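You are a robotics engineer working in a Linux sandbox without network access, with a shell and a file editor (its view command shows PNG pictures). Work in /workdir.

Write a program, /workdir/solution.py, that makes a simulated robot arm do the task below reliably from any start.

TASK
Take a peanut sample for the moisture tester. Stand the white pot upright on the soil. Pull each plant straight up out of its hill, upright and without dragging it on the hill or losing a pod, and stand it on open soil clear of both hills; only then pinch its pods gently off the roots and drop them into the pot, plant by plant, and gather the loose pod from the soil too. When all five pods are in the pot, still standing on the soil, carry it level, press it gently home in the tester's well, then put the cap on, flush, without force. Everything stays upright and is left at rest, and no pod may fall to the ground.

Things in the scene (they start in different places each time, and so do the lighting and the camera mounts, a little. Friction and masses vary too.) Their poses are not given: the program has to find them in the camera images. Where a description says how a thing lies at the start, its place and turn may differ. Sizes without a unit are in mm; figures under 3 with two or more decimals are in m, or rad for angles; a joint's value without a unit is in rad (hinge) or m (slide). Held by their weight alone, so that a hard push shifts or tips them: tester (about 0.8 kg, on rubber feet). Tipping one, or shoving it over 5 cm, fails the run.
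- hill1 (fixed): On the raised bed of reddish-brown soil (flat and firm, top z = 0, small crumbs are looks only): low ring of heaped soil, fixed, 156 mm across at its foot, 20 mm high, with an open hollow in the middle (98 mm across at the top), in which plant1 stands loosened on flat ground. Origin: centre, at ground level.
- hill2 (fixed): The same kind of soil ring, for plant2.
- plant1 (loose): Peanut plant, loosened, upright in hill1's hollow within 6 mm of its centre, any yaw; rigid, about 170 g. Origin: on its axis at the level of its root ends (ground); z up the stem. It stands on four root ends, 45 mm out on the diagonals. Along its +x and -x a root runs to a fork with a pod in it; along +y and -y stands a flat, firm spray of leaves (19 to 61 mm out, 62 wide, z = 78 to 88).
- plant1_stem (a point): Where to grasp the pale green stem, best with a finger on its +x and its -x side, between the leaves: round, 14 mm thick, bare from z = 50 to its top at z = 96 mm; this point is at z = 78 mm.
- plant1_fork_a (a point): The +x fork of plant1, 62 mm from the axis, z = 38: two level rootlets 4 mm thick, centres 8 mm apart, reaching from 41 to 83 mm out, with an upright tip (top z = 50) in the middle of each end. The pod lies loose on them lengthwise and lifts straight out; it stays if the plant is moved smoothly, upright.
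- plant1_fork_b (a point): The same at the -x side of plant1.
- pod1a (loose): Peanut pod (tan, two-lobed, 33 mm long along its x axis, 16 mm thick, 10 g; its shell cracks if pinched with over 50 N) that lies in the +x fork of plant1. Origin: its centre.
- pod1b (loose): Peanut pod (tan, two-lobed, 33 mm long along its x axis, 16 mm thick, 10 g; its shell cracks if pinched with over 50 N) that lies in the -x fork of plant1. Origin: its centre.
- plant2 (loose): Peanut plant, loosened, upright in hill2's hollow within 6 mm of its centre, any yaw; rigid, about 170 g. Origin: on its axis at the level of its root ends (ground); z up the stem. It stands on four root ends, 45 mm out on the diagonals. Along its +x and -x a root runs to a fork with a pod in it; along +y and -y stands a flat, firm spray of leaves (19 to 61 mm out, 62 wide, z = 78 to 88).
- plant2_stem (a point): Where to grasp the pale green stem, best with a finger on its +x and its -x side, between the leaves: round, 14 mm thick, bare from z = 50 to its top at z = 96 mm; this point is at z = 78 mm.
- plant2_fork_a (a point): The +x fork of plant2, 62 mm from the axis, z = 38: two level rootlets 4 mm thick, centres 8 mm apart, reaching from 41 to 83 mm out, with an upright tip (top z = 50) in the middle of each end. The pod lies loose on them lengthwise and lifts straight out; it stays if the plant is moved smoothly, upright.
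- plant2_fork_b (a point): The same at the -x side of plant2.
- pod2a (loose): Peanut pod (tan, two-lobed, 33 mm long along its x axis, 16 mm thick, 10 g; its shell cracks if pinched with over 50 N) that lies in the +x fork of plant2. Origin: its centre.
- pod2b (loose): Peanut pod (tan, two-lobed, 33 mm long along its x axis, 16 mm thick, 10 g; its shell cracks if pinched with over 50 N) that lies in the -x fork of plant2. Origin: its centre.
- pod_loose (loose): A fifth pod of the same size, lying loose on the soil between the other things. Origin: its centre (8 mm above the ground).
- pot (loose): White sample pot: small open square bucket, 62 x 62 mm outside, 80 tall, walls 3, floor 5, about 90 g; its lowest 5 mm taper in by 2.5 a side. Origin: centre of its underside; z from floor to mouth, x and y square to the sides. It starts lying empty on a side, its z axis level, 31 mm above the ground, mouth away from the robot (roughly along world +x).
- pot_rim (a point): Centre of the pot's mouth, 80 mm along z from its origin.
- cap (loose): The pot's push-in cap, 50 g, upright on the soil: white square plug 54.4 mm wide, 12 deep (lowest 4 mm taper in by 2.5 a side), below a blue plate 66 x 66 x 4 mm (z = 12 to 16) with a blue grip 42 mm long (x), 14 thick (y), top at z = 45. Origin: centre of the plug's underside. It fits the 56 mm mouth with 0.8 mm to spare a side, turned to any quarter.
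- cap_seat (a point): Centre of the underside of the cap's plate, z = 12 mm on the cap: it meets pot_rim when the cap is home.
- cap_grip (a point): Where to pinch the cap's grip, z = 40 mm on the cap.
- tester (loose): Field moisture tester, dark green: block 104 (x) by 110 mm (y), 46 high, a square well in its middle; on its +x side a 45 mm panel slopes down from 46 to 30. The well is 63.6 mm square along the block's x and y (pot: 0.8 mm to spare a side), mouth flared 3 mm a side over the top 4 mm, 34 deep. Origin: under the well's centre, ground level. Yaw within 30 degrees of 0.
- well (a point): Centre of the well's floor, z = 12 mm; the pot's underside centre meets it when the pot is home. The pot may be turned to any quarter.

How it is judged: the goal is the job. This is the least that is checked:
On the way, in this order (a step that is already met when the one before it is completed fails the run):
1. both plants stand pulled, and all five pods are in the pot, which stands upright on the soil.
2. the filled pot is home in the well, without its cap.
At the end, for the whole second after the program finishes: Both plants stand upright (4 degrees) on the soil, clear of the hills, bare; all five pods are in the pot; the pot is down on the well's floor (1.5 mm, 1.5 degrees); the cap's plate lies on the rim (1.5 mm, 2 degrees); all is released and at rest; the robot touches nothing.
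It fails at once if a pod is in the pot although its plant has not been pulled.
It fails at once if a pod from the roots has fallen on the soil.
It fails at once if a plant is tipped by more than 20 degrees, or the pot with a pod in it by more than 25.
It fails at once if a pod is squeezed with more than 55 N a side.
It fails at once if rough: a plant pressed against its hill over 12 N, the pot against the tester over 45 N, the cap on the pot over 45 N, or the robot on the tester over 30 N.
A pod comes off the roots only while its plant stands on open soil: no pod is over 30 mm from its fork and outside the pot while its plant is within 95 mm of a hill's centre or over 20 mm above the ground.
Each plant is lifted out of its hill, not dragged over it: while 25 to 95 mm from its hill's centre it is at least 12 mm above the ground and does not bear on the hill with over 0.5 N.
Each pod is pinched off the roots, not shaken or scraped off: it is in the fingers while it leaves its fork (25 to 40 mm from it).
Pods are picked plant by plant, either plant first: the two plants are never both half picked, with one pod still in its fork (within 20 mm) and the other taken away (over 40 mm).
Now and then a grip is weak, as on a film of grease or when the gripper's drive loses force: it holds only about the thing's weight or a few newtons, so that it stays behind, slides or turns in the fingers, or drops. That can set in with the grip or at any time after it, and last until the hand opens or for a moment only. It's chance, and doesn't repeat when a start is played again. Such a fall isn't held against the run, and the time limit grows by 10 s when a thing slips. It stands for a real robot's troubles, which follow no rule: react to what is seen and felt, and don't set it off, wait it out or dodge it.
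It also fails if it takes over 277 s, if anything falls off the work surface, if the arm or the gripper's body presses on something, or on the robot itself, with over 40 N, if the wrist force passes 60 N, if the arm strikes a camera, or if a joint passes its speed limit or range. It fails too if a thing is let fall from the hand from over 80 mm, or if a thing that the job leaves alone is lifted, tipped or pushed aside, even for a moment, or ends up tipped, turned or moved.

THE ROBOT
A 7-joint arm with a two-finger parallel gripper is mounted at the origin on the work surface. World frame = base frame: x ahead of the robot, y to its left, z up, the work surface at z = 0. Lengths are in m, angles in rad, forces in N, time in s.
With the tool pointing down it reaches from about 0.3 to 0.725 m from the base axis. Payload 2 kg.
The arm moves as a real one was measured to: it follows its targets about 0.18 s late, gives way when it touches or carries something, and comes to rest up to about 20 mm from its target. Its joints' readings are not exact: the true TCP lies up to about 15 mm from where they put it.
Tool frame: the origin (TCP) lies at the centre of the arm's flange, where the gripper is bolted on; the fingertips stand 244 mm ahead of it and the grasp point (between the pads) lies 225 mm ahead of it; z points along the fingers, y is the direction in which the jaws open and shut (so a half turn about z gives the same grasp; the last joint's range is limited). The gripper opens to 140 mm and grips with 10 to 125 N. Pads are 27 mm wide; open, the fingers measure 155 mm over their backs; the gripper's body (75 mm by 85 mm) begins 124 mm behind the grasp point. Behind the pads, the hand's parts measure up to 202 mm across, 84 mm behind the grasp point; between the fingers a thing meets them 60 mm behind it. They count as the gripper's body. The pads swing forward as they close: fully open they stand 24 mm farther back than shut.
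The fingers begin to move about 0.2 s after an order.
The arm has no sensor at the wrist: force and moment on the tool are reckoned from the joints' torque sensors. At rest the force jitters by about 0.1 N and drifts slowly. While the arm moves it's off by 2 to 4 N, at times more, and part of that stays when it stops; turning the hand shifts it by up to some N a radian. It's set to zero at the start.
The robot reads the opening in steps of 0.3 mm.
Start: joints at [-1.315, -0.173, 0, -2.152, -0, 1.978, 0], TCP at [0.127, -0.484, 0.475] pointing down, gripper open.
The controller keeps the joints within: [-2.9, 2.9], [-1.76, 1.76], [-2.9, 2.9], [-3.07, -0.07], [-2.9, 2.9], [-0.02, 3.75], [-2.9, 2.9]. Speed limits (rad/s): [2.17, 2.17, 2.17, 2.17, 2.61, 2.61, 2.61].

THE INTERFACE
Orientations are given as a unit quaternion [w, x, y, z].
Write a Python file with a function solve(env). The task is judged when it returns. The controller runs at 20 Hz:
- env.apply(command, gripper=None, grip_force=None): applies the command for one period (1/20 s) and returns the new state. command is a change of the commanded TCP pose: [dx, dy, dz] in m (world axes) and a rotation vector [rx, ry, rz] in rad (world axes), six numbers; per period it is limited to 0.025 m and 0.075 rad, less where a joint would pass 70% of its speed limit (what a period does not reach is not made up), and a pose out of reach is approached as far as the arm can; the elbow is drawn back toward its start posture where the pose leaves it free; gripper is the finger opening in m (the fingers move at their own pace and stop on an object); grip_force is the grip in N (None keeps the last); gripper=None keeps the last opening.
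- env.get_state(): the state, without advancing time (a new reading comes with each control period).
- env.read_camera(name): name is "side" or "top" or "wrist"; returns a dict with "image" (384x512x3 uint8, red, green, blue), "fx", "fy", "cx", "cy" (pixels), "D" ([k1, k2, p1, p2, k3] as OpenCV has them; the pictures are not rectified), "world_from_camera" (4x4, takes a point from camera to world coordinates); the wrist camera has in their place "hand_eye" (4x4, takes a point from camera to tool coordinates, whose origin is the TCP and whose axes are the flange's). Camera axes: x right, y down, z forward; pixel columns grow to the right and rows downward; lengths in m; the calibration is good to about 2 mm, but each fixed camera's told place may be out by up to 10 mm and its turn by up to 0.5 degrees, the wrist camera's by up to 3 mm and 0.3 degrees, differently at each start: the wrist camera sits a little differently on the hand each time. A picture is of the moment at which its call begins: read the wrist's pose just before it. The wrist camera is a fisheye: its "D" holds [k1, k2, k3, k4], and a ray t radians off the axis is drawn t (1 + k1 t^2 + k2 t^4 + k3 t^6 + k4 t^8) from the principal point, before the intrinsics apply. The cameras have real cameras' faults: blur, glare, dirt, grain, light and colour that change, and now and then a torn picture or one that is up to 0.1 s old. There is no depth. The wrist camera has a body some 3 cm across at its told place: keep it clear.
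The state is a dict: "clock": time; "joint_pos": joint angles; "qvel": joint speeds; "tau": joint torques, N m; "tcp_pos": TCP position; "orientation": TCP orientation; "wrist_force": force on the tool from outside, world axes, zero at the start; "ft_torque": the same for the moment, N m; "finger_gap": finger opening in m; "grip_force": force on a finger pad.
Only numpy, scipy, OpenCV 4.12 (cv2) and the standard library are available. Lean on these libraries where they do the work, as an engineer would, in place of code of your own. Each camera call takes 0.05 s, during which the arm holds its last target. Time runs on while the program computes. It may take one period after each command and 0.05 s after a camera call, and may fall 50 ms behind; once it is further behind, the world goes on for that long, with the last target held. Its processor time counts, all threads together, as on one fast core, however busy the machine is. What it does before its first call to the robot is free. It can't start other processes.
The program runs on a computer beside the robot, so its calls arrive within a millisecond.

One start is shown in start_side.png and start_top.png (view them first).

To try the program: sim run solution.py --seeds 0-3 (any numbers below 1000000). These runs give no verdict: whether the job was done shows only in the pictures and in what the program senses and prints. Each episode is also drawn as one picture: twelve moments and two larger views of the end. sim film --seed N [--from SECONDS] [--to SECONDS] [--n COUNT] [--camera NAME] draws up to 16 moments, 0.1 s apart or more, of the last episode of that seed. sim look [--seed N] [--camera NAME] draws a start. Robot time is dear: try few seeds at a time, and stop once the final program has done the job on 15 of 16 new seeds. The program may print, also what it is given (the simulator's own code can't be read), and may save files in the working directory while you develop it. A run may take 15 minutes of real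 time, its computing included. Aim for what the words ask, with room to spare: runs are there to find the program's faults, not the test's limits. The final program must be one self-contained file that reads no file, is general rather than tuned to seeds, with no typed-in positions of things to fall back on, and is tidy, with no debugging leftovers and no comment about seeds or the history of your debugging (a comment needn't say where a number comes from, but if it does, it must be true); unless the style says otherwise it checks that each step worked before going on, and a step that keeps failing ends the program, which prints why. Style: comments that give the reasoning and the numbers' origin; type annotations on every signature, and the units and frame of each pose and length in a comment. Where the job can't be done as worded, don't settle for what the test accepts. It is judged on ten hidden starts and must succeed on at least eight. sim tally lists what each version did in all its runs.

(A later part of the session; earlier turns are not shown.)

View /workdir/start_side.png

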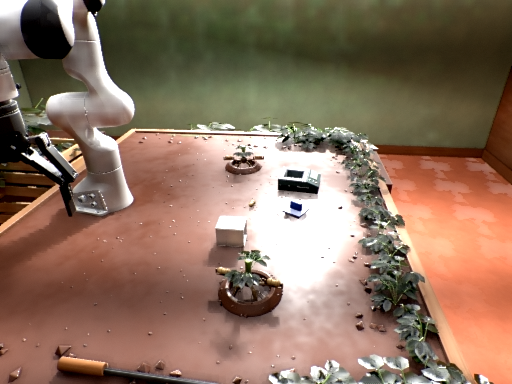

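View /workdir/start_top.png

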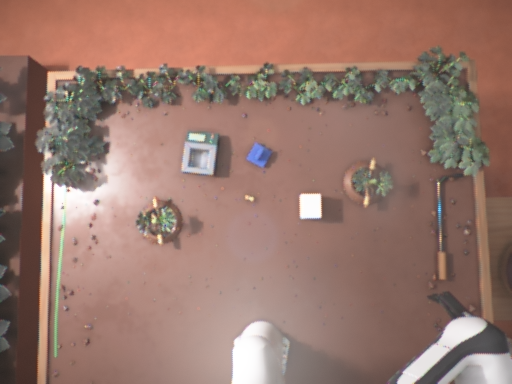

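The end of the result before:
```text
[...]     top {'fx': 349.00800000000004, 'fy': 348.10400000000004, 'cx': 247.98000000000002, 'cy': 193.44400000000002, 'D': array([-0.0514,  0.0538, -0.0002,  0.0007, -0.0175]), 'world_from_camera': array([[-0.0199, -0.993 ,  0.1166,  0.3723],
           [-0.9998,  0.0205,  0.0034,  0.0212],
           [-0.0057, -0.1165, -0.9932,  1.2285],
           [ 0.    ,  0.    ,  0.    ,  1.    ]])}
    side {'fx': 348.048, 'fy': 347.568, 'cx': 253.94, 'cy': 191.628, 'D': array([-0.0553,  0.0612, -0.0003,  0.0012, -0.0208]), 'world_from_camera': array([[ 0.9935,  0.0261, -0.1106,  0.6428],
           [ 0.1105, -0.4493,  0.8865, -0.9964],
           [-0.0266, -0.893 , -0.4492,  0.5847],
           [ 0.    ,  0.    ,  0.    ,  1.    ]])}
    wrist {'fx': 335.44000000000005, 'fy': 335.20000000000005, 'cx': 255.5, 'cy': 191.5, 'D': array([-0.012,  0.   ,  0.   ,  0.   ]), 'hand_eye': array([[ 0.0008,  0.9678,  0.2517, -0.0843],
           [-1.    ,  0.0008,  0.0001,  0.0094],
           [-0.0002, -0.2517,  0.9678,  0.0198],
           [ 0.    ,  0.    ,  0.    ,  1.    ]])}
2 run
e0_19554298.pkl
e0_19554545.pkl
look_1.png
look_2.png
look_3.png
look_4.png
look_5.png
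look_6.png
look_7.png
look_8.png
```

```bash
cd /workdir; cat > dev/e1.py <<'E'
import numpy as np, pickle, time, cv2
from scipy.spatial.transform import Rotation as Ro
PIX={0:dict(pot=(295,205),plantA=(358,184),cap=(252,165),pod=(245,211),plantB=(181,170),tester=(144,215)),
     1:dict(pot=(295,208),plantA=(360,180),cap=(245,169),pod=(256,201),tester=(194,156),plantB=(143,224))}
def rot(s):
    q=s['orientation']; return Ro.from_quat([q[1],q[2],q[3],q[0]])
def down(yaw): return Ro.from_euler('z',yaw)*Ro.from_euler('x',np.pi)
def solve(env):
    np.set_printoptions(precision=4,suppress=True,linewidth=150)
    top=env.read_camera('top'); seed=0 if abs(top['world_from_camera'][0,3]-0.3948)<1e-3 else 1
    s=env.get_state(); log=[]; shots=[]
    C=dict(p=s['tcp_pos'].copy(),R=rot(s))
    G=np.array([0,0,.225])
    def step(p,R,g=None):
        d=np.r_[p-C['p'],(R*C['R'].inv()).as_rotvec()]
        s=env.apply(d,gripper=g); C['p']=p.copy(); C['R']=R
        log.append((s,p.copy(),R.as_quat())); return s
    def move(g,R,v=.3,wait=14,grip=None):
        R0=C['R']; g0=C['p']+R0.apply(G); rv=(R*R0.inv()).as_rotvec()
        T=max(.4,1.9*np.linalg.norm(g-g0)/v/1.3,1.9*np.linalg.norm(rv)/1.1); n=int(T*20)+1
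        for i in range(1,n+1):
            u=i/n; u=u**3*(10-15*u+6*u*u); Ri=Ro.from_rotvec(rv*u)*R0
            step(g0+(g-g0)*u-Ri.apply(G),Ri,grip)
        for i in range(wait): s=step(C['p'],C['R'],grip)
        print(round(s['clock'],1),'err',1e3*(s['tcp_pos']+rot(s).apply(G)-g),np.degrees((rot(s)*R.inv()).as_rotvec()),s['wrist_force'])
    def shot(tag,n=2):
        for i in range(n):
            s=env.get_state(); c=env.read_camera('wrist'); shots.append((tag,s,c))
    def ground(px,z):
        K=np.array([[top['fx'],0,top['cx']],[0,top['fy'],top['cy']],[0,0,1]])
        u=cv2.undistortPoints(np.array([[px]],float),K,top['D']).ravel(); T=top['world_from_camera']
        d=T[:3,:3]@np.r_[u,1]; return T[:3,3]+d*(z-T[2,3])/d[2]
    shot('start')
    move(np.array([.45,-.15,.33]),down(0)); shot('high')
    for k,px in PIX[seed].items():
        z=dict(pot=.062,cap=.03,pod=.008,tester=.046).get(k[:6],.06)
        p=ground(px,z); print(k,p)
        zl=dict(pot=.11,cap=.09,pod=.06,tester=.10).get(k,.14)
        move(np.r_[p[:2],.2],down(0),grip=.14); shot(k)
        move(np.r_[p[:2],zl],down(0)); shot(k)
        if k in('pod',):
            for g in (.1,.06,.03,0):
                move(np.r_[p[:2],zl],down(0),grip=g,wait=8); shot('grip')
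            for i in range(5): move(np.r_[p[0]+.001*(i+1),p[1],zl],down(0),wait=3)
            for i in range(5): move(np.r_[p[0]+.005,p[1]+.001*(i+1),zl],down(0),wait=3)
        if k in('plantA','tester'):
            move(np.r_[p[:2],zl],down(1.2)); shot(k)
        move(np.r_[p[:2],.2],down(0),wait=0)
    pickle.dump(dict(log=log,shots=shots,top=top),open(f'data/e1_{seed}.pkl','wb'))
E
sim run dev/e1.py --seeds 0-1
```

```text
seed 0: stopped at 6.40 s: the program stopped with an error, or used up its computing time (6.4 s)
  peaks (forces smoothed over 0.04 s; joint_speed as a share of its limit): {'wrist_N': 2.85, 'joint_speed': 0.34}
  printed:
    Traceback (most recent call last):
      File "/workdir/dev/e1.py", line 48, in solve
        move(np.r_[p[:2],.2],down(0),wait=0)
        ~~~~^^^^^^^^^^^^^^^^^^^^^^^^^^^^^^^^
      File "/workdir/dev/e1.py", line 25, in move
        print(round(s['clock'],1),'err',1e3*(s['tcp_pos']+rot(s).apply(G)-g),np.degrees((rot(s)*R.inv()).as_rotvec()),s['wrist_force'])
                    ^
    UnboundLocalError: cannot access local variable 's' where it is not associated with a value
    3.1 err [ 0.6656  3.6362 -4.9956] [ 0.2343 -1.0615 -0.9454] [-4.0142 -2.4646 -1.6816]
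    pot [ 0.4782 -0.1489  0.062 ]
    4.6 err [ 0.3617  4.0164 -6.4616] [1.3509 0.2981 0.8485] [-5.5025 -2.4688 -0.8551]
    5.8 err [-2.0075  4.2813 -7.2883] [1.2825 0.4153 0.7715] [-5.1915 -2.2003 -0.9814]
seed 1: stopped at 6.40 s: the program stopped with an error, or used up its computing time (6.4 s)
  peaks (forces smoothed over 0.04 s; joint_speed as a share of its limit): {'wrist_N': 2.83, 'joint_speed': 0.34}
  printed:
    Traceback (most recent call last):
      File "/workdir/dev/e1.py", line 48, in solve
        move(np.r_[p[:2],.2],down(0),wait=0)
        ~~~~^^^^^^^^^^^^^^^^^^^^^^^^^^^^^^^^
      File "/workdir/dev/e1.py", line 25, in move
        print(round(s['clock'],1),'err',1e3*(s['tcp_pos']+rot(s).apply(G)-g),np.degrees((rot(s)*R.inv()).as_rotvec()),s['wrist_force'])
                    ^
    UnboundLocalError: cannot access local variable 's' where it is not associated with a value
    3.1 err [ 0.6642  3.6368 -4.9948] [ 0.2343 -1.0615 -0.9455] [ 0.7253  5.1059 -0.0532]
    pot [ 0.4568 -0.1313  0.062 ]
    4.6 err [-0.5533  3.8462 -6.4513] [1.3478 0.5027 0.8264] [ 0.1992  4.1457 -1.1418]
    5.8 err [-2.6608  4.2844 -7.3897] [1.2758 0.5013 0.7401] [0.4465 3.677  0.5861]
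seed 0 drawn, picture: /workdir/pics/film_4_0.png
seed 1 drawn, picture: /workdir/pics/film_4_1.png
2 run
```

```bash
cd /workdir; sed -i "s/        for i in range(wait): s=step/        s=env.get_state()\n        for i in range(wait): s=step/" dev/e1.py; sim run dev/e1.py --seeds 0-1
```

```text
seed 0: ran (45.84 s, 0.09 s of it while the program computed)
  peaks (forces smoothed over 0.04 s; joint_speed as a share of its limit): {'wrist_N': 3.05, 'joint_speed': 0.51}
  printed:
    3.1 err [ 0.6656  3.6362 -4.9956] [ 0.2343 -1.0615 -0.9454] [-4.0142 -2.4646 -1.6816]
    pot [ 0.4782 -0.1489  0.062 ]
    4.6 err [ 0.3617  4.0164 -6.4616] [1.3509 0.2981 0.8485] [-5.5025 -2.4688 -0.8551]
    5.8 err [-2.0075  4.2813 -7.2883] [1.2825 0.4153 0.7715] [-5.1915 -2.2003 -0.9814]
    6.4 err [  2.8323   1.3551 -49.5467] [0.9261 0.2147 0.7999] [-5.3233 -2.1195 -0.6956]
    plantA [ 0.5466 -0.3619  0.06  ]
    8.2 err [-0.3878  0.6143 -5.3019] [-0.381  -0.4771 -1.0247] [-4.885  -1.9096 -0.3948]
    9.4 err [-0.1884  1.8816 -6.8758] [ 0.3248  0.6777 -0.9068] [-5.6691 -2.1795  0.0554]
    12.3 err [ 1.9617  4.7136 -6.1383] [ 1.0698  0.1188 -1.2059] [-3.921  -6.6116 -1.0995]
    14.6 err [ 1.1879 -3.5129 -9.2172] [-0.5712 -0.1942  2.1006] [-6.5083 -2.735  -1.0211]
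    cap [ 0.62  -0.009  0.03 ]
    17.1 err [-5.3847  2.4606 -3.5586] [0.8725 0.5882 0.8009] [-4.8569 -2.3926 -0.5333]
    18.4 err [ 0.2775  2.9811 -6.5535] [0.9325 0.3484 0.6965] [-5.2292 -3.5936 -1.0871]
    19.1 err [  3.9683   0.3957 -39.9855] [ 0.3589 -0.1238  0.731 ] [-3.9544 -1.9516 -0.5261]
    pod [0.4631 0.0167 0.008 ]
    20.6 err [-0.9097 -4.665  -1.227 ] [-0.7358  0.7255  1.2024] [-3.8852 -3.1184 -1.0207]
    22.1 err [-3.5851 -1.4509 -7.3445] [0.0385 0.743  1.0917] [-5.3082 -1.6954  0.2396]
    23.0 err [-3.5716 -1.5258 -7.3282] [0.0361 0.7409 1.084 ] [-4.851  -1.7205 -0.0741]
    23.9 err [-3.5723 -1.5342 -7.3269] [0.0344 0.7408 1.0838] [-5.0525 -1.8721 -0.3262]
    24.9 err [-3.572  -1.5421 -7.3273] [0.033  0.7408 1.0837] [-5.369  -2.1056 -0.0958]
    25.9 err [-3.5711 -1.5484 -7.3265] [0.0322 0.7407 1.0832] [-5.3412 -2.2254  0.181 ]
    26.6 err [-4.5715 -1.579  -7.3275] [0.0317 0.7408 1.0796] [-5.4849 -2.5352  0.127 ]
    27.1 err [-4.903  -1.5846 -6.9069] [0.0328 0.6765 1.0766] [-4.8261 -2.3073 -0.8478]
    27.8 err [-5.0037 -1.5827 -6.3376] [0.0344 0.5902 1.0733] [-5.7789 -1.9058 -0.7999]
    28.4 err [-5.1143 -1.5768 -5.7731] [0.0362 0.5045 1.0706] [-5.5027 -2.0115 -0.6558]
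    28.9 err [-5.224  -1.5731 -5.2064] [0.0379 0.4187 1.0679] [-5.5928 -1.5108 -0.3588]
    29.6 err [-5.1996 -1.6368 -5.1704] [0.0371 0.4133 1.0796] [-6.0149 -1.7609 -0.9904]
    30.1 err [-5.2085 -1.7109 -5.1551] [0.0364 0.4112 1.0766] [-5.283  -1.9607 -0.3498]
    30.8 err [-5.2086 -1.7662 -5.1331] [0.0356 0.4078 1.0741] [-5.4936 -1.6547  0.4167]
    31.4 err [-5.2079 -1.8108 -5.1076] [0.0349 0.404  1.0722] [-4.3113 -2.3946 -0.2337]
    31.9 err [-5.2084 -1.8486 -5.0829] [0.0343 0.4003 1.0706] [-4.2228 -2.4507 -0.1315]
    32.6 err [  6.4383   0.1214 -27.2525] [-0.0659 -0.0685  0.7079] [-4.7168 -2.8533  2.3128]
    plantB [0.5998 0.2293 0.06  ]
    34.6 err [-1.377   1.6072 -5.5421] [ 0.9484 -0.3745  0.8291] [-4.6217 -2.3479 -0.0799]
    35.9 err [-1.3745  0.5068 -7.2997] [0.2082 0.8369 0.7533] [-7.0465 -2.7876 -0.0503]
    36.4 err [  2.8678   0.5169 -35.8021] [ 0.1706 -0.0398  0.7271] [-4.8446 -1.1236 -1.2402]
    tester [0.4506 0.3548 0.046 ]
    38.0 err [ 3.3233 -1.1178 -4.2677] [-0.7891  0.4787  0.7502] [-5.8066 -1.3901 -0.4728]
    39.4 err [-0.5979 -1.3492 -7.2768] [-0.2664  0.556   0.8279] [-5.9862 -1.636  -1.087 ]
    42.2 err [-2.206   0.7811 -7.1378] [-0.1513  0.6347 -1.0974] [-4.4358 -6.832  -1.2583]
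    44.5 err [ 5.4032 -1.8957 -9.6535] [-0.3417 -0.8949  2.1137] [-5.2956 -1.948  -1.5003]
seed 1: ran (46.45 s, 0.1 s of it while the program computed)
  peaks (forces smoothed over 0.04 s; joint_speed as a share of its limit): {'wrist_N': 3.06, 'joint_speed': 0.49}
  printed:
    3.1 err [ 0.6642  3.6368 -4.9948] [ 0.2343 -1.0615 -0.9455] [ 0.7253  5.1059 -0.0532]
    pot [ 0.4568 -0.1313  0.062 ]
    4.6 err [-0.5533  3.8462 -6.4513] [1.3478 0.5027 0.8264] [ 0.1992  4.1457 -1.1418]
    5.8 err [-2.6608  4.2844 -7.3897] [1.2758 0.5013 0.7401] [0.4465 3.677  0.5861]
    6.4 err [  2.7271   1.7629 -49.5726] [1.0239 0.3018 0.7752] [ 1.2553  4.6079 -0.3737]
    plantA [ 0.5477 -0.3559  0.06  ]
    8.3 err [-0.3273  0.8964 -5.2159] [-0.4411 -0.4491 -1.0229] [1.2364 3.8373 0.9276]
    9.6 err [-0.221   1.8963 -6.8869] [ 0.3107  0.688  -0.9404] [1.2591 4.6388 0.3148]
    12.4 err [ 1.8929  4.7875 -6.2322] [ 1.0773  0.1352 -1.2124] [-1.4239  4.5722  0.366 ]
    14.7 err [ 1.2053 -3.5261 -9.2231] [-0.5757 -0.1971  2.1009] [1.3082 5.0396 0.2416]
    cap [0.5992 0.0339 0.03  ]
    17.3 err [-5.0015  2.149  -3.5652] [0.8208 0.6512 0.8047] [0.7219 4.3748 0.5259]
    18.6 err [-0.3689  2.7406 -6.696 ] [0.8848 0.4585 0.832 ] [ 1.5298  4.0576 -0.4357]
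    19.3 err [  4.0634  -0.074  -40.1801] [ 0.2363 -0.0612  0.8491] [0.9183 4.3461 0.2879]
    pod [ 0.4882 -0.0023  0.008 ]
    20.6 err [-0.3288 -2.4935 -1.768 ] [-0.8899  0.7679 -0.8251] [ 2.2816  3.7038 -0.4098]
    22.1 err [-2.8716 -0.0222 -7.2388] [-0.4217  0.6555 -0.5783] [ 0.5408  3.9612 -0.6451]
    23.1 err [-2.8702 -0.2991 -7.2311] [-0.4238  0.6548 -0.6096] [0.5525 4.9976 0.4022]
    24.0 err [-2.8706 -0.5766 -7.2295] [-0.4256  0.6547 -0.6414] [1.5387 5.1527 0.1283]
    24.9 err [-2.8716 -0.7809 -7.2306] [-0.4271  0.6548 -0.6647] [1.5006 5.0871 0.0404]
    25.9 err [-2.8721 -0.929  -7.2293] [-0.4282  0.6548 -0.6815] [1.7298 5.4402 0.0721]
    26.6 err [-3.8743 -1.0023 -7.2309] [-0.4286  0.655  -0.6897] [ 1.9567  4.9777 -0.2018]
    27.2 err [-4.6956 -1.0612 -7.1161] [-0.4291  0.6377 -0.6964] [ 2.0949  4.0109 -0.3881]
    27.8 err [-4.7838 -1.1118 -6.5243] [-0.4293  0.5491 -0.702 ] [1.636  4.5245 0.5381]
    28.4 err [-4.9039 -1.1492 -5.9521] [-0.4293  0.4634 -0.7065] [ 2.8998  3.527  -0.3054]
    29.0 err [-5.0212 -1.1821 -5.3761] [-0.4292  0.3774 -0.7101] [ 2.508   4.8053 -0.94  ]
    29.6 err [-4.9625 -1.3553 -5.3405] [-0.4299  0.3718 -0.6127] [2.2148 4.7619 0.1555]
    30.2 err [-4.9598 -1.5412 -5.3431] [-0.43    0.3716 -0.5174] [1.1871 4.6636 0.0135]
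    30.8 err [-4.9572 -1.7083 -5.3424] [-0.4304  0.3712 -0.4195] [ 1.7597  5.3247 -0.2093]
    31.4 err [-4.9539 -1.8643 -5.3409] [-0.4307  0.3706 -0.3208] [ 1.3863  3.6484 -0.121 ]
    32.0 err [-4.9556 -2.01   -5.3417] [-0.431   0.3704 -0.2205] [ 0.9312  4.6903 -0.1602]
    32.7 err [  6.3565  -1.6376 -26.9012] [-0.7524 -0.1731 -0.7275] [1.452  3.196  2.5381]
    tester [0.6459 0.2096 0.046 ]
    34.7 err [-1.3338  1.3889 -5.243 ] [ 0.8758 -0.4024  0.845 ] [0.669  3.9248 0.5677]
    36.0 err [ 0.9269  0.923  -6.4018] [0.2733 0.3701 0.7769] [0.7119 4.054  0.3183]
    38.9 err [ 1.3235  2.4569 -4.6638] [ 0.3584  0.198  -1.0689] [-0.7529  6.0818  0.0128]
    41.1 err [ 4.2952 -2.2876 -9.2678] [-0.3816 -0.7358  2.1104] [1.2626 4.4625 0.3009]
    plantB [0.4131 0.3799 0.06  ]
    43.2 err [ 0.2526  3.0869 -4.7083] [0.0444 1.3019 0.7595] [ 0.4662  4.9945 -0.1337]
    44.5 err [-2.9674  0.0475 -6.5643] [0.0728 1.1896 0.7621] [ 1.6235  4.6861 -0.4912]
    45.0 err [  0.677    2.6841 -36.421 ] [0.4286 0.5601 0.7959] [ 2.3854  4.7564 -1.8012]
seed 0 drawn, picture: /workdir/pics/film_6_0.png
seed 1 drawn, picture: /workdir/pics/film_6_1.png
2 run
```

```bash
cd /workdir; cat > dev/mos.py <<'E'
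import cv2,numpy as np
def mosaic(ims,path,cols=4,labels=None,scale=1):
    ims=[np.ascontiguousarray(i[...,::-1]) if i.ndim==3 else cv2.cvtColor(i,cv2.COLOR_GRAY2BGR) for i in ims]
    if scale!=1: ims=[cv2.resize(i,None,fx=scale,fy=scale,interpolation=cv2.INTER_CUBIC) for i in ims]
    if labels:
        for i,l in zip(ims,labels): cv2.putText(i,str(l),(4,14),0,.5,(255,255,0),1)
    while len(ims)%cols: ims.append(ims[0]*0)
    cv2.imwrite(path,np.vstack([np.hstack(ims[i:i+cols]) for i in range(0,len(ims),cols)]))
E
python3 -c "
import pickle,sys; sys.path.insert(0,'dev')
from mos import *
for s in (0,1):
    d=pickle.load(open(f'data/e1_{s}.pkl','rb')); sh=d['shots'][1::2]
    mosaic([c['image'] for t,_,c in sh],f'm{s}.png',4,[f'{2*i+1} {t}' for i,(t,_,c) in enumerate(sh)])
"
```

View /workdir/m0.png

View /workdir/m1.png

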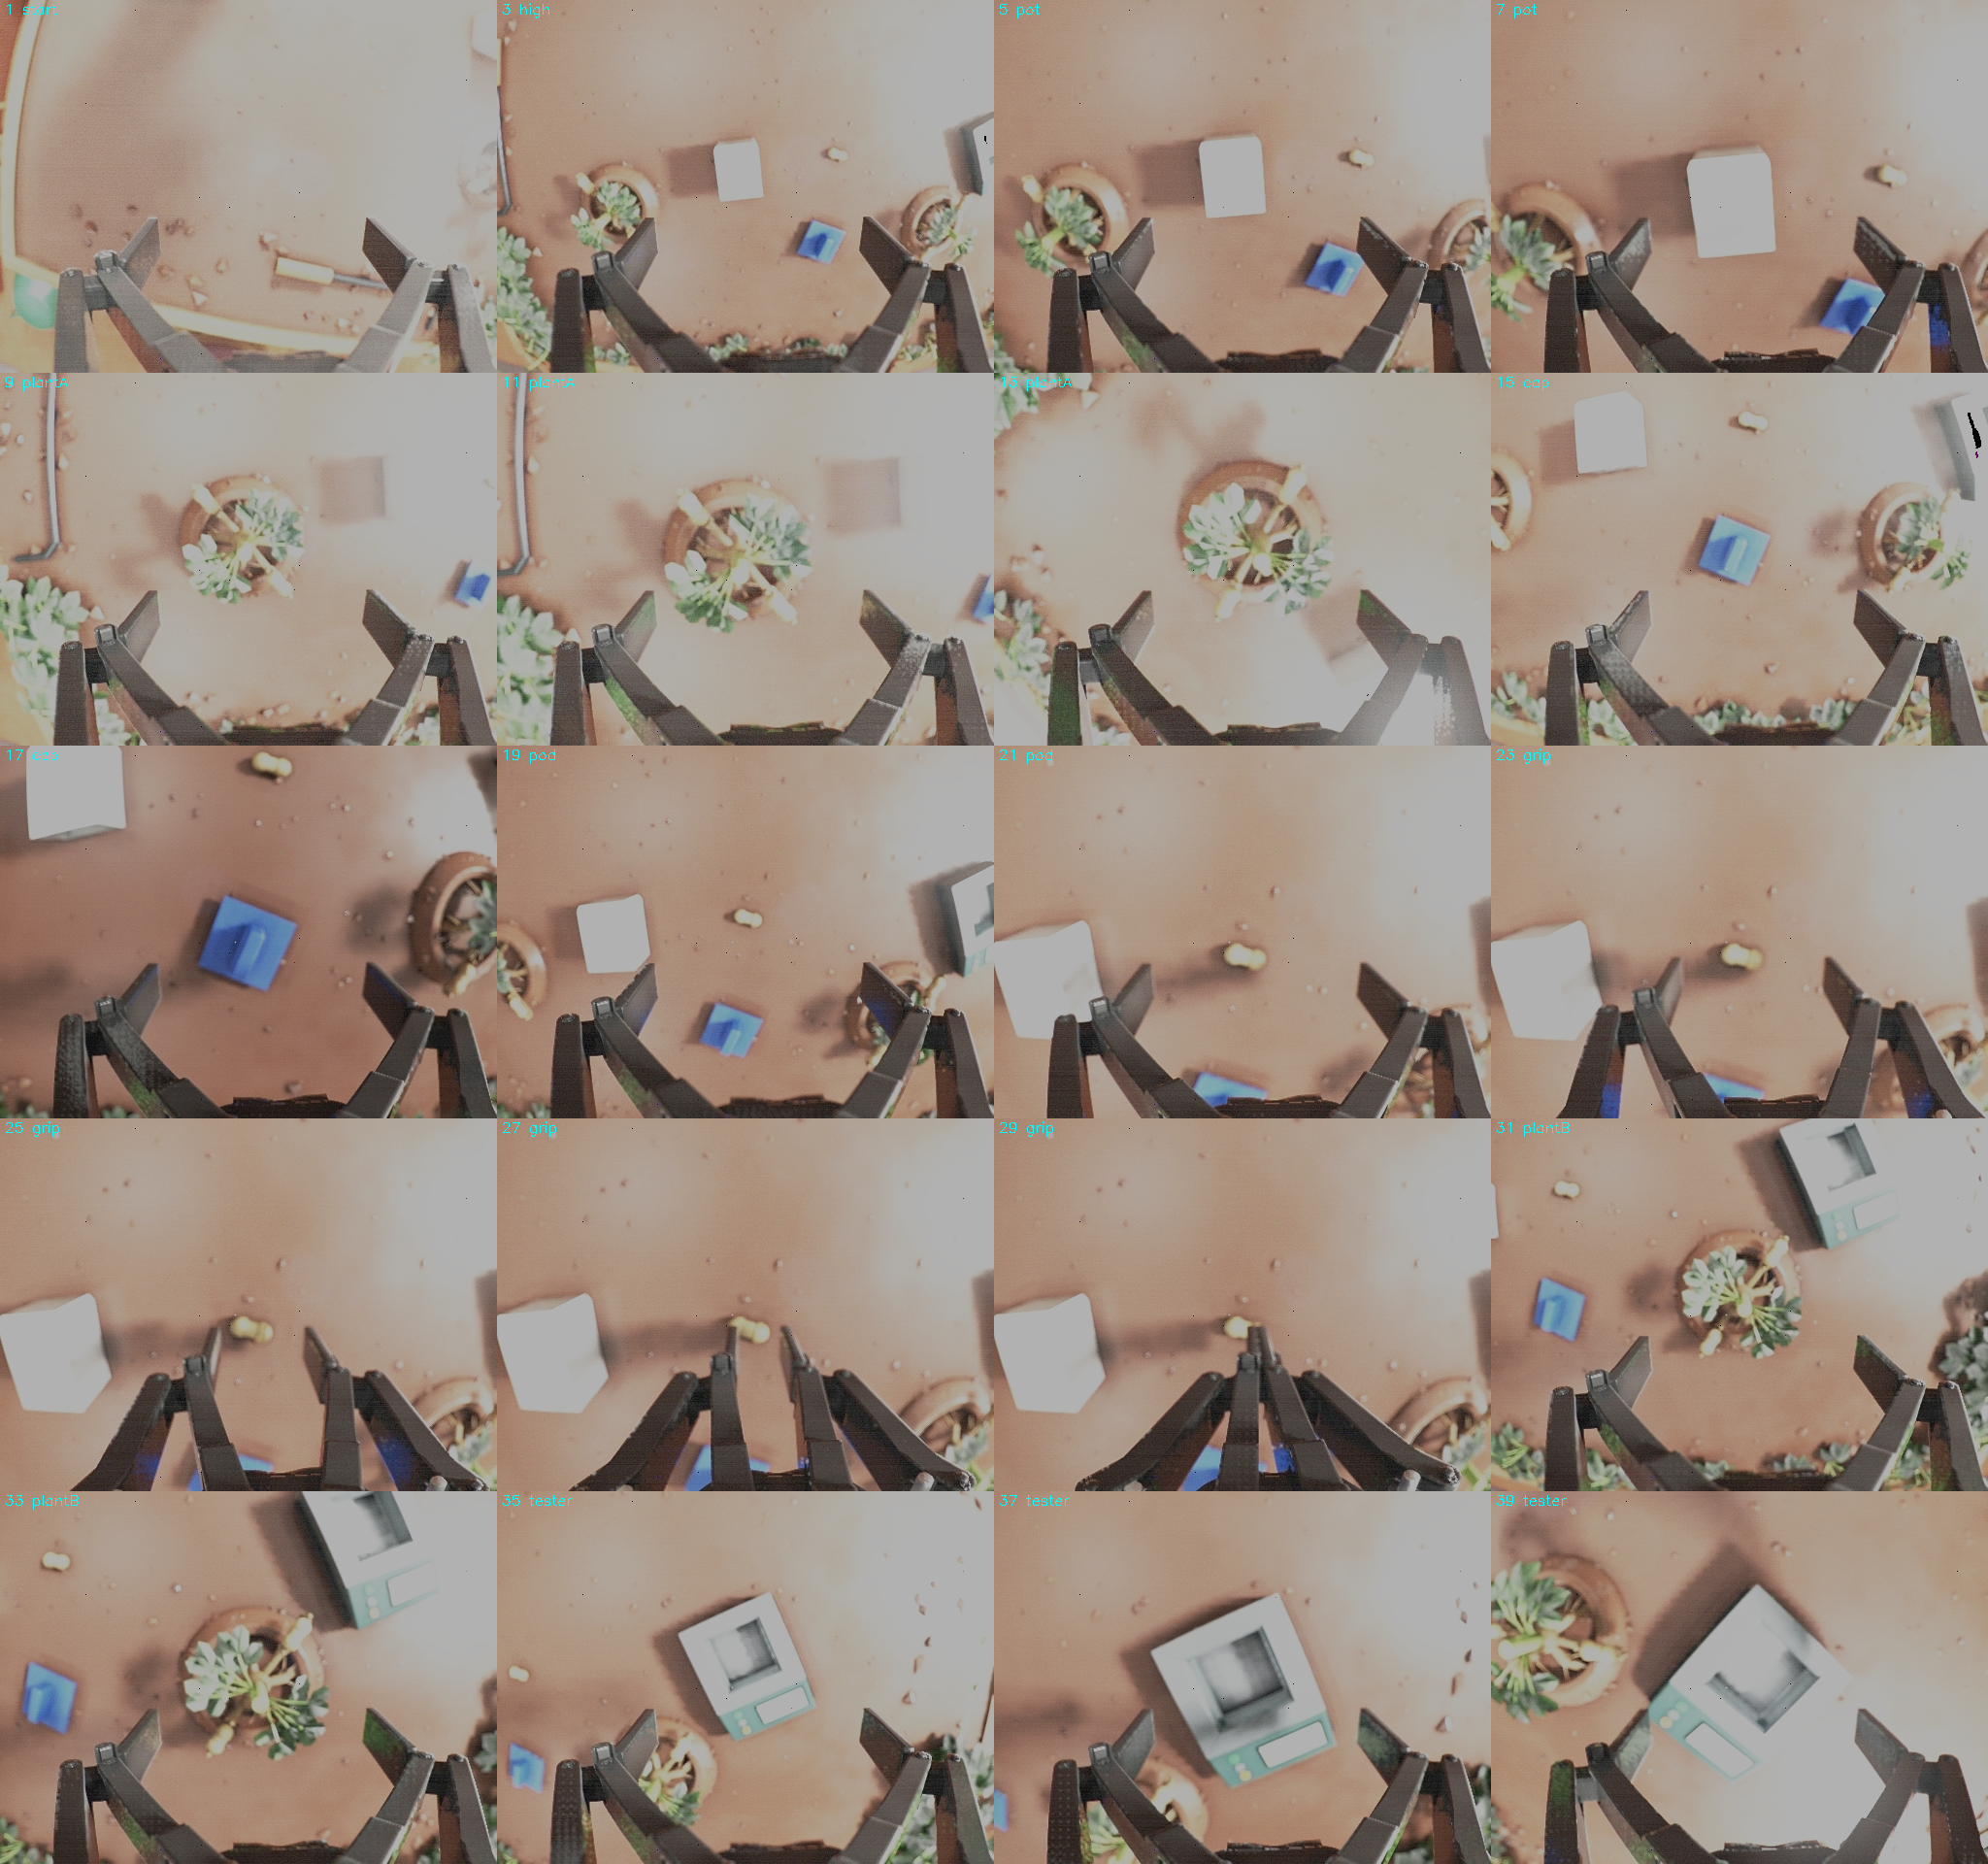

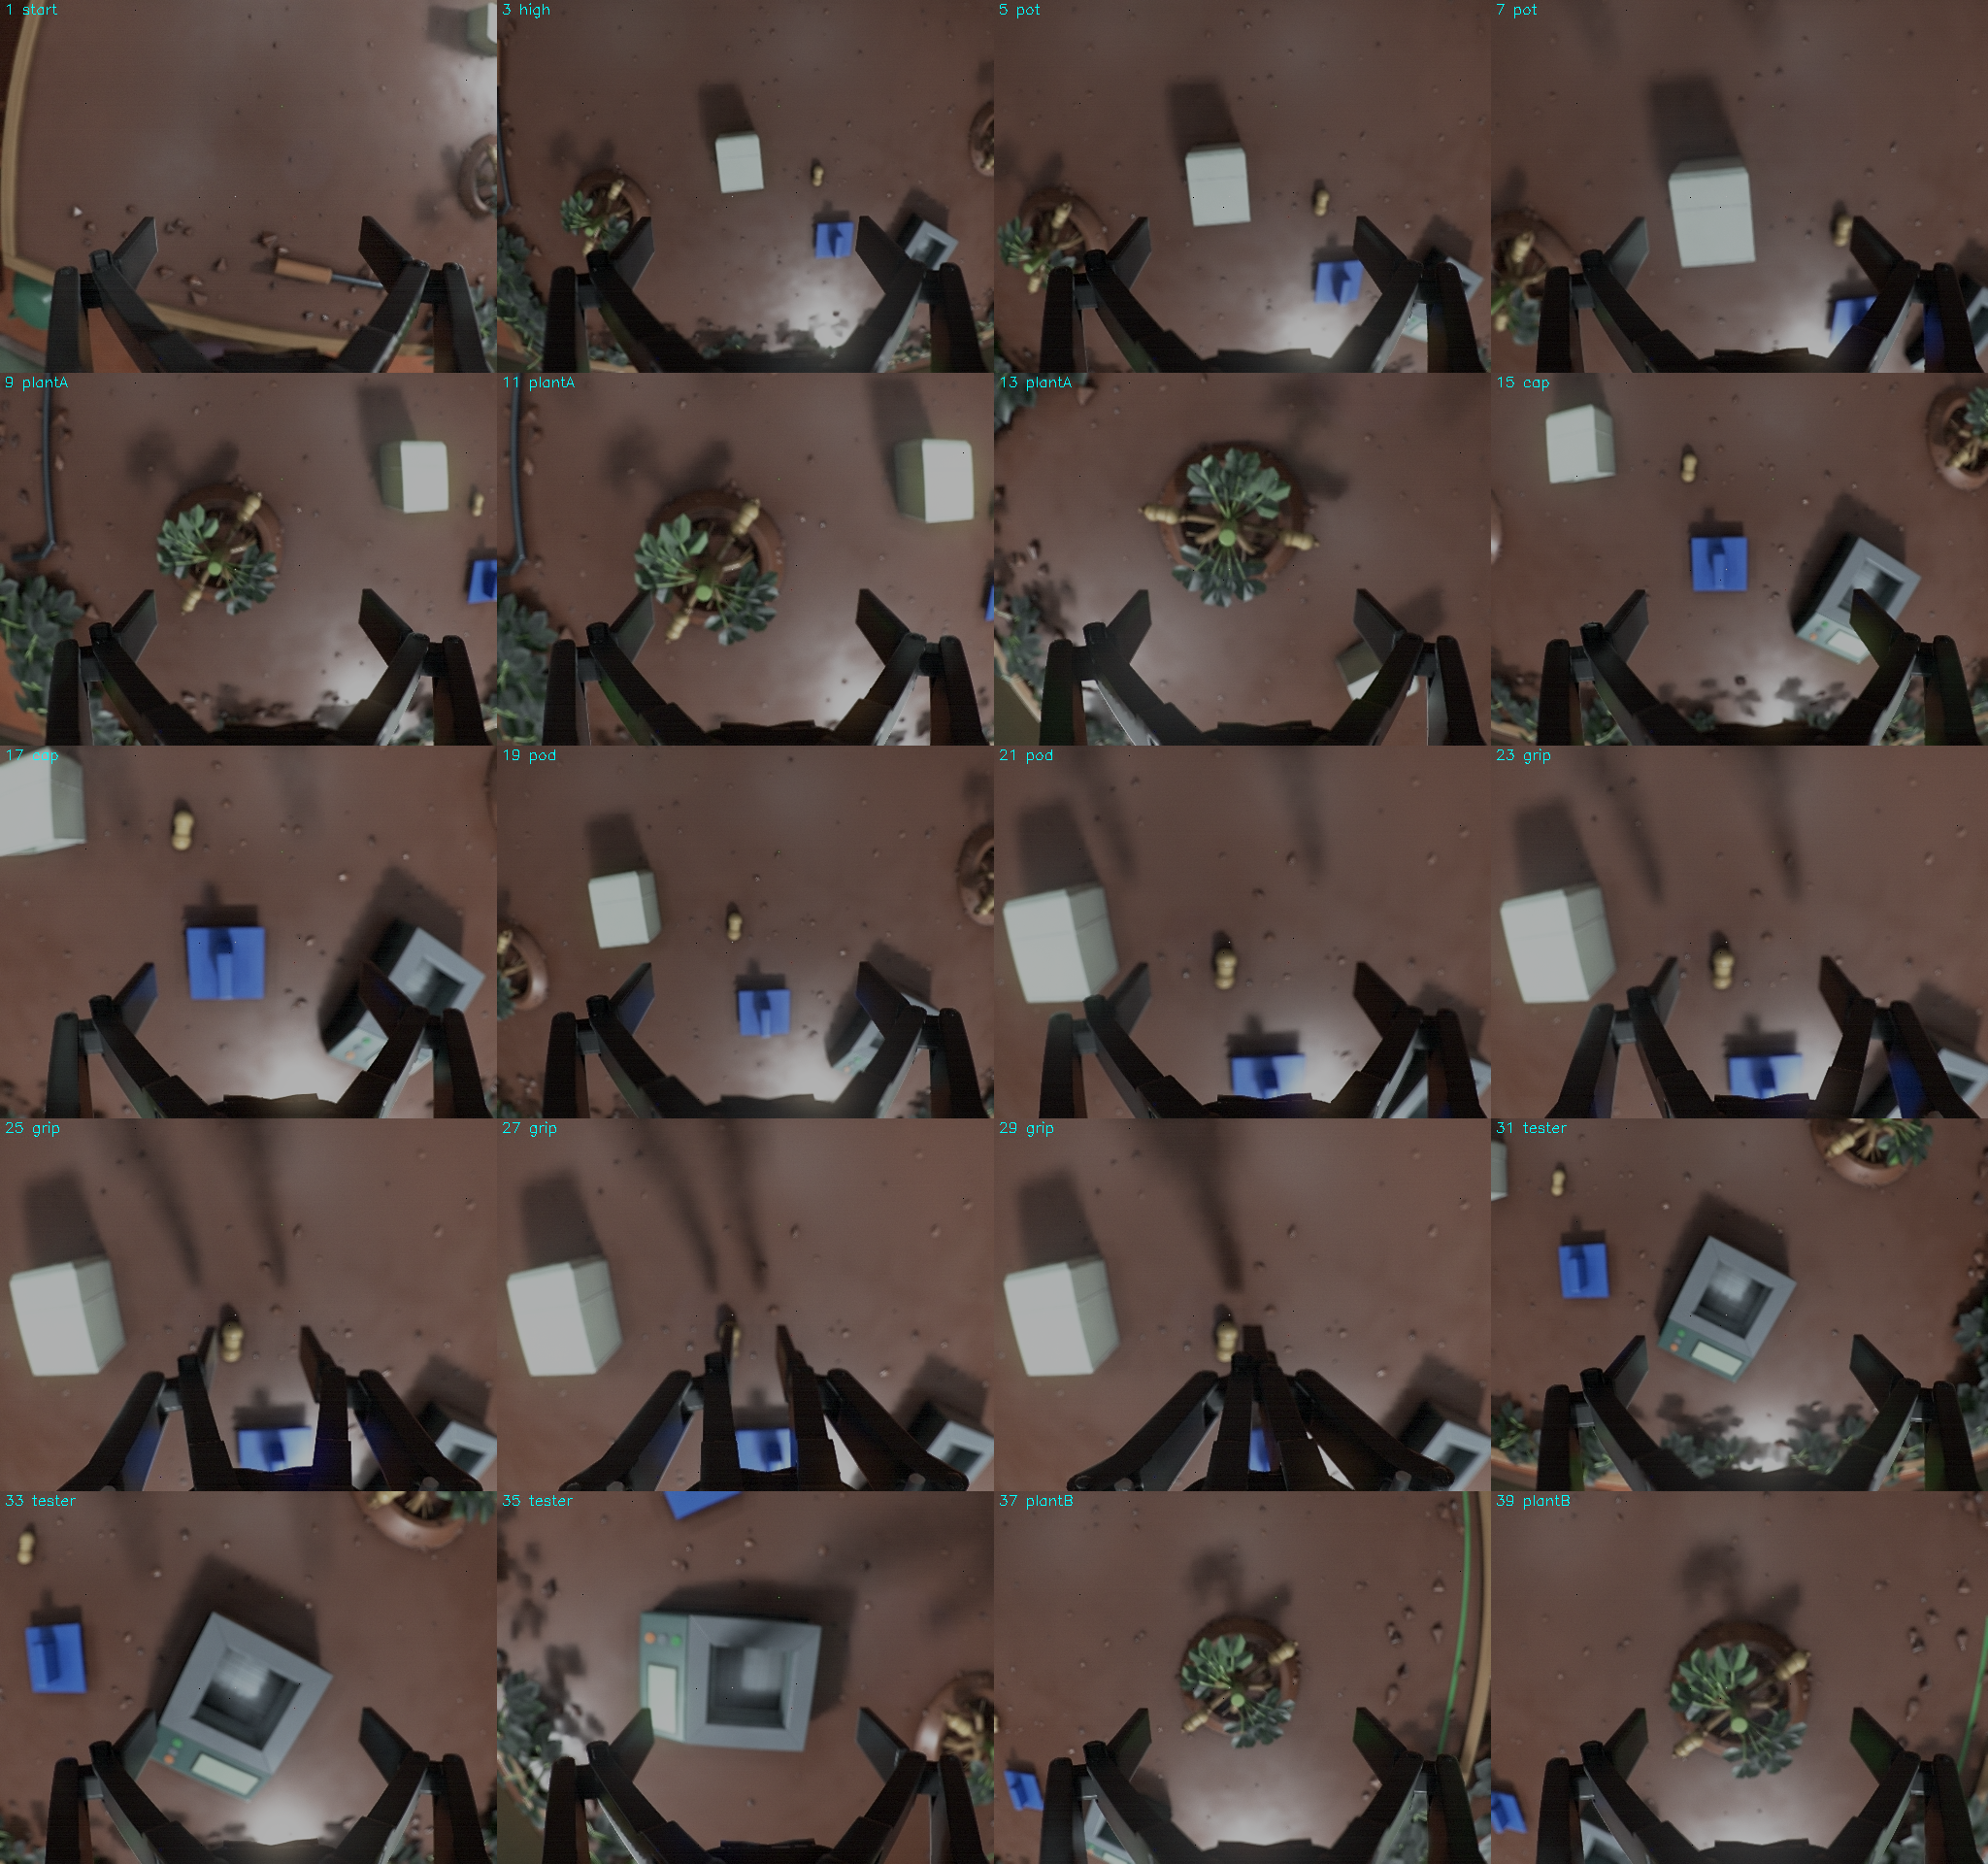

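```bash
cd /workdir; mkdir -p looks; time (for s in $(seq 0 39); do for c in top wrist; do f=$(sim look --seed $s --camera $c | sed 's/picture: //'); mv $f looks/${c}_$s.png; done; done); python3 -c "
import sys; sys.path.insert(0,'dev')
from mos import *
mosaic([cv2.imread(f'looks/wrist_{s}.png')[...,::-1] for s in range(40)],'m0.png',8,list(range(40)),.45)
mosaic([cv2.imread(f'looks/top_{s}.png')[90:290,90:430,::-1] for s in range(40)],'m1.png',5,list(range(40)))
"
```

View /workdir/m0.png

View /workdir/m1.png

```text

real	5m40.675s
user	0m4.653s
sys	0m1.532s
```

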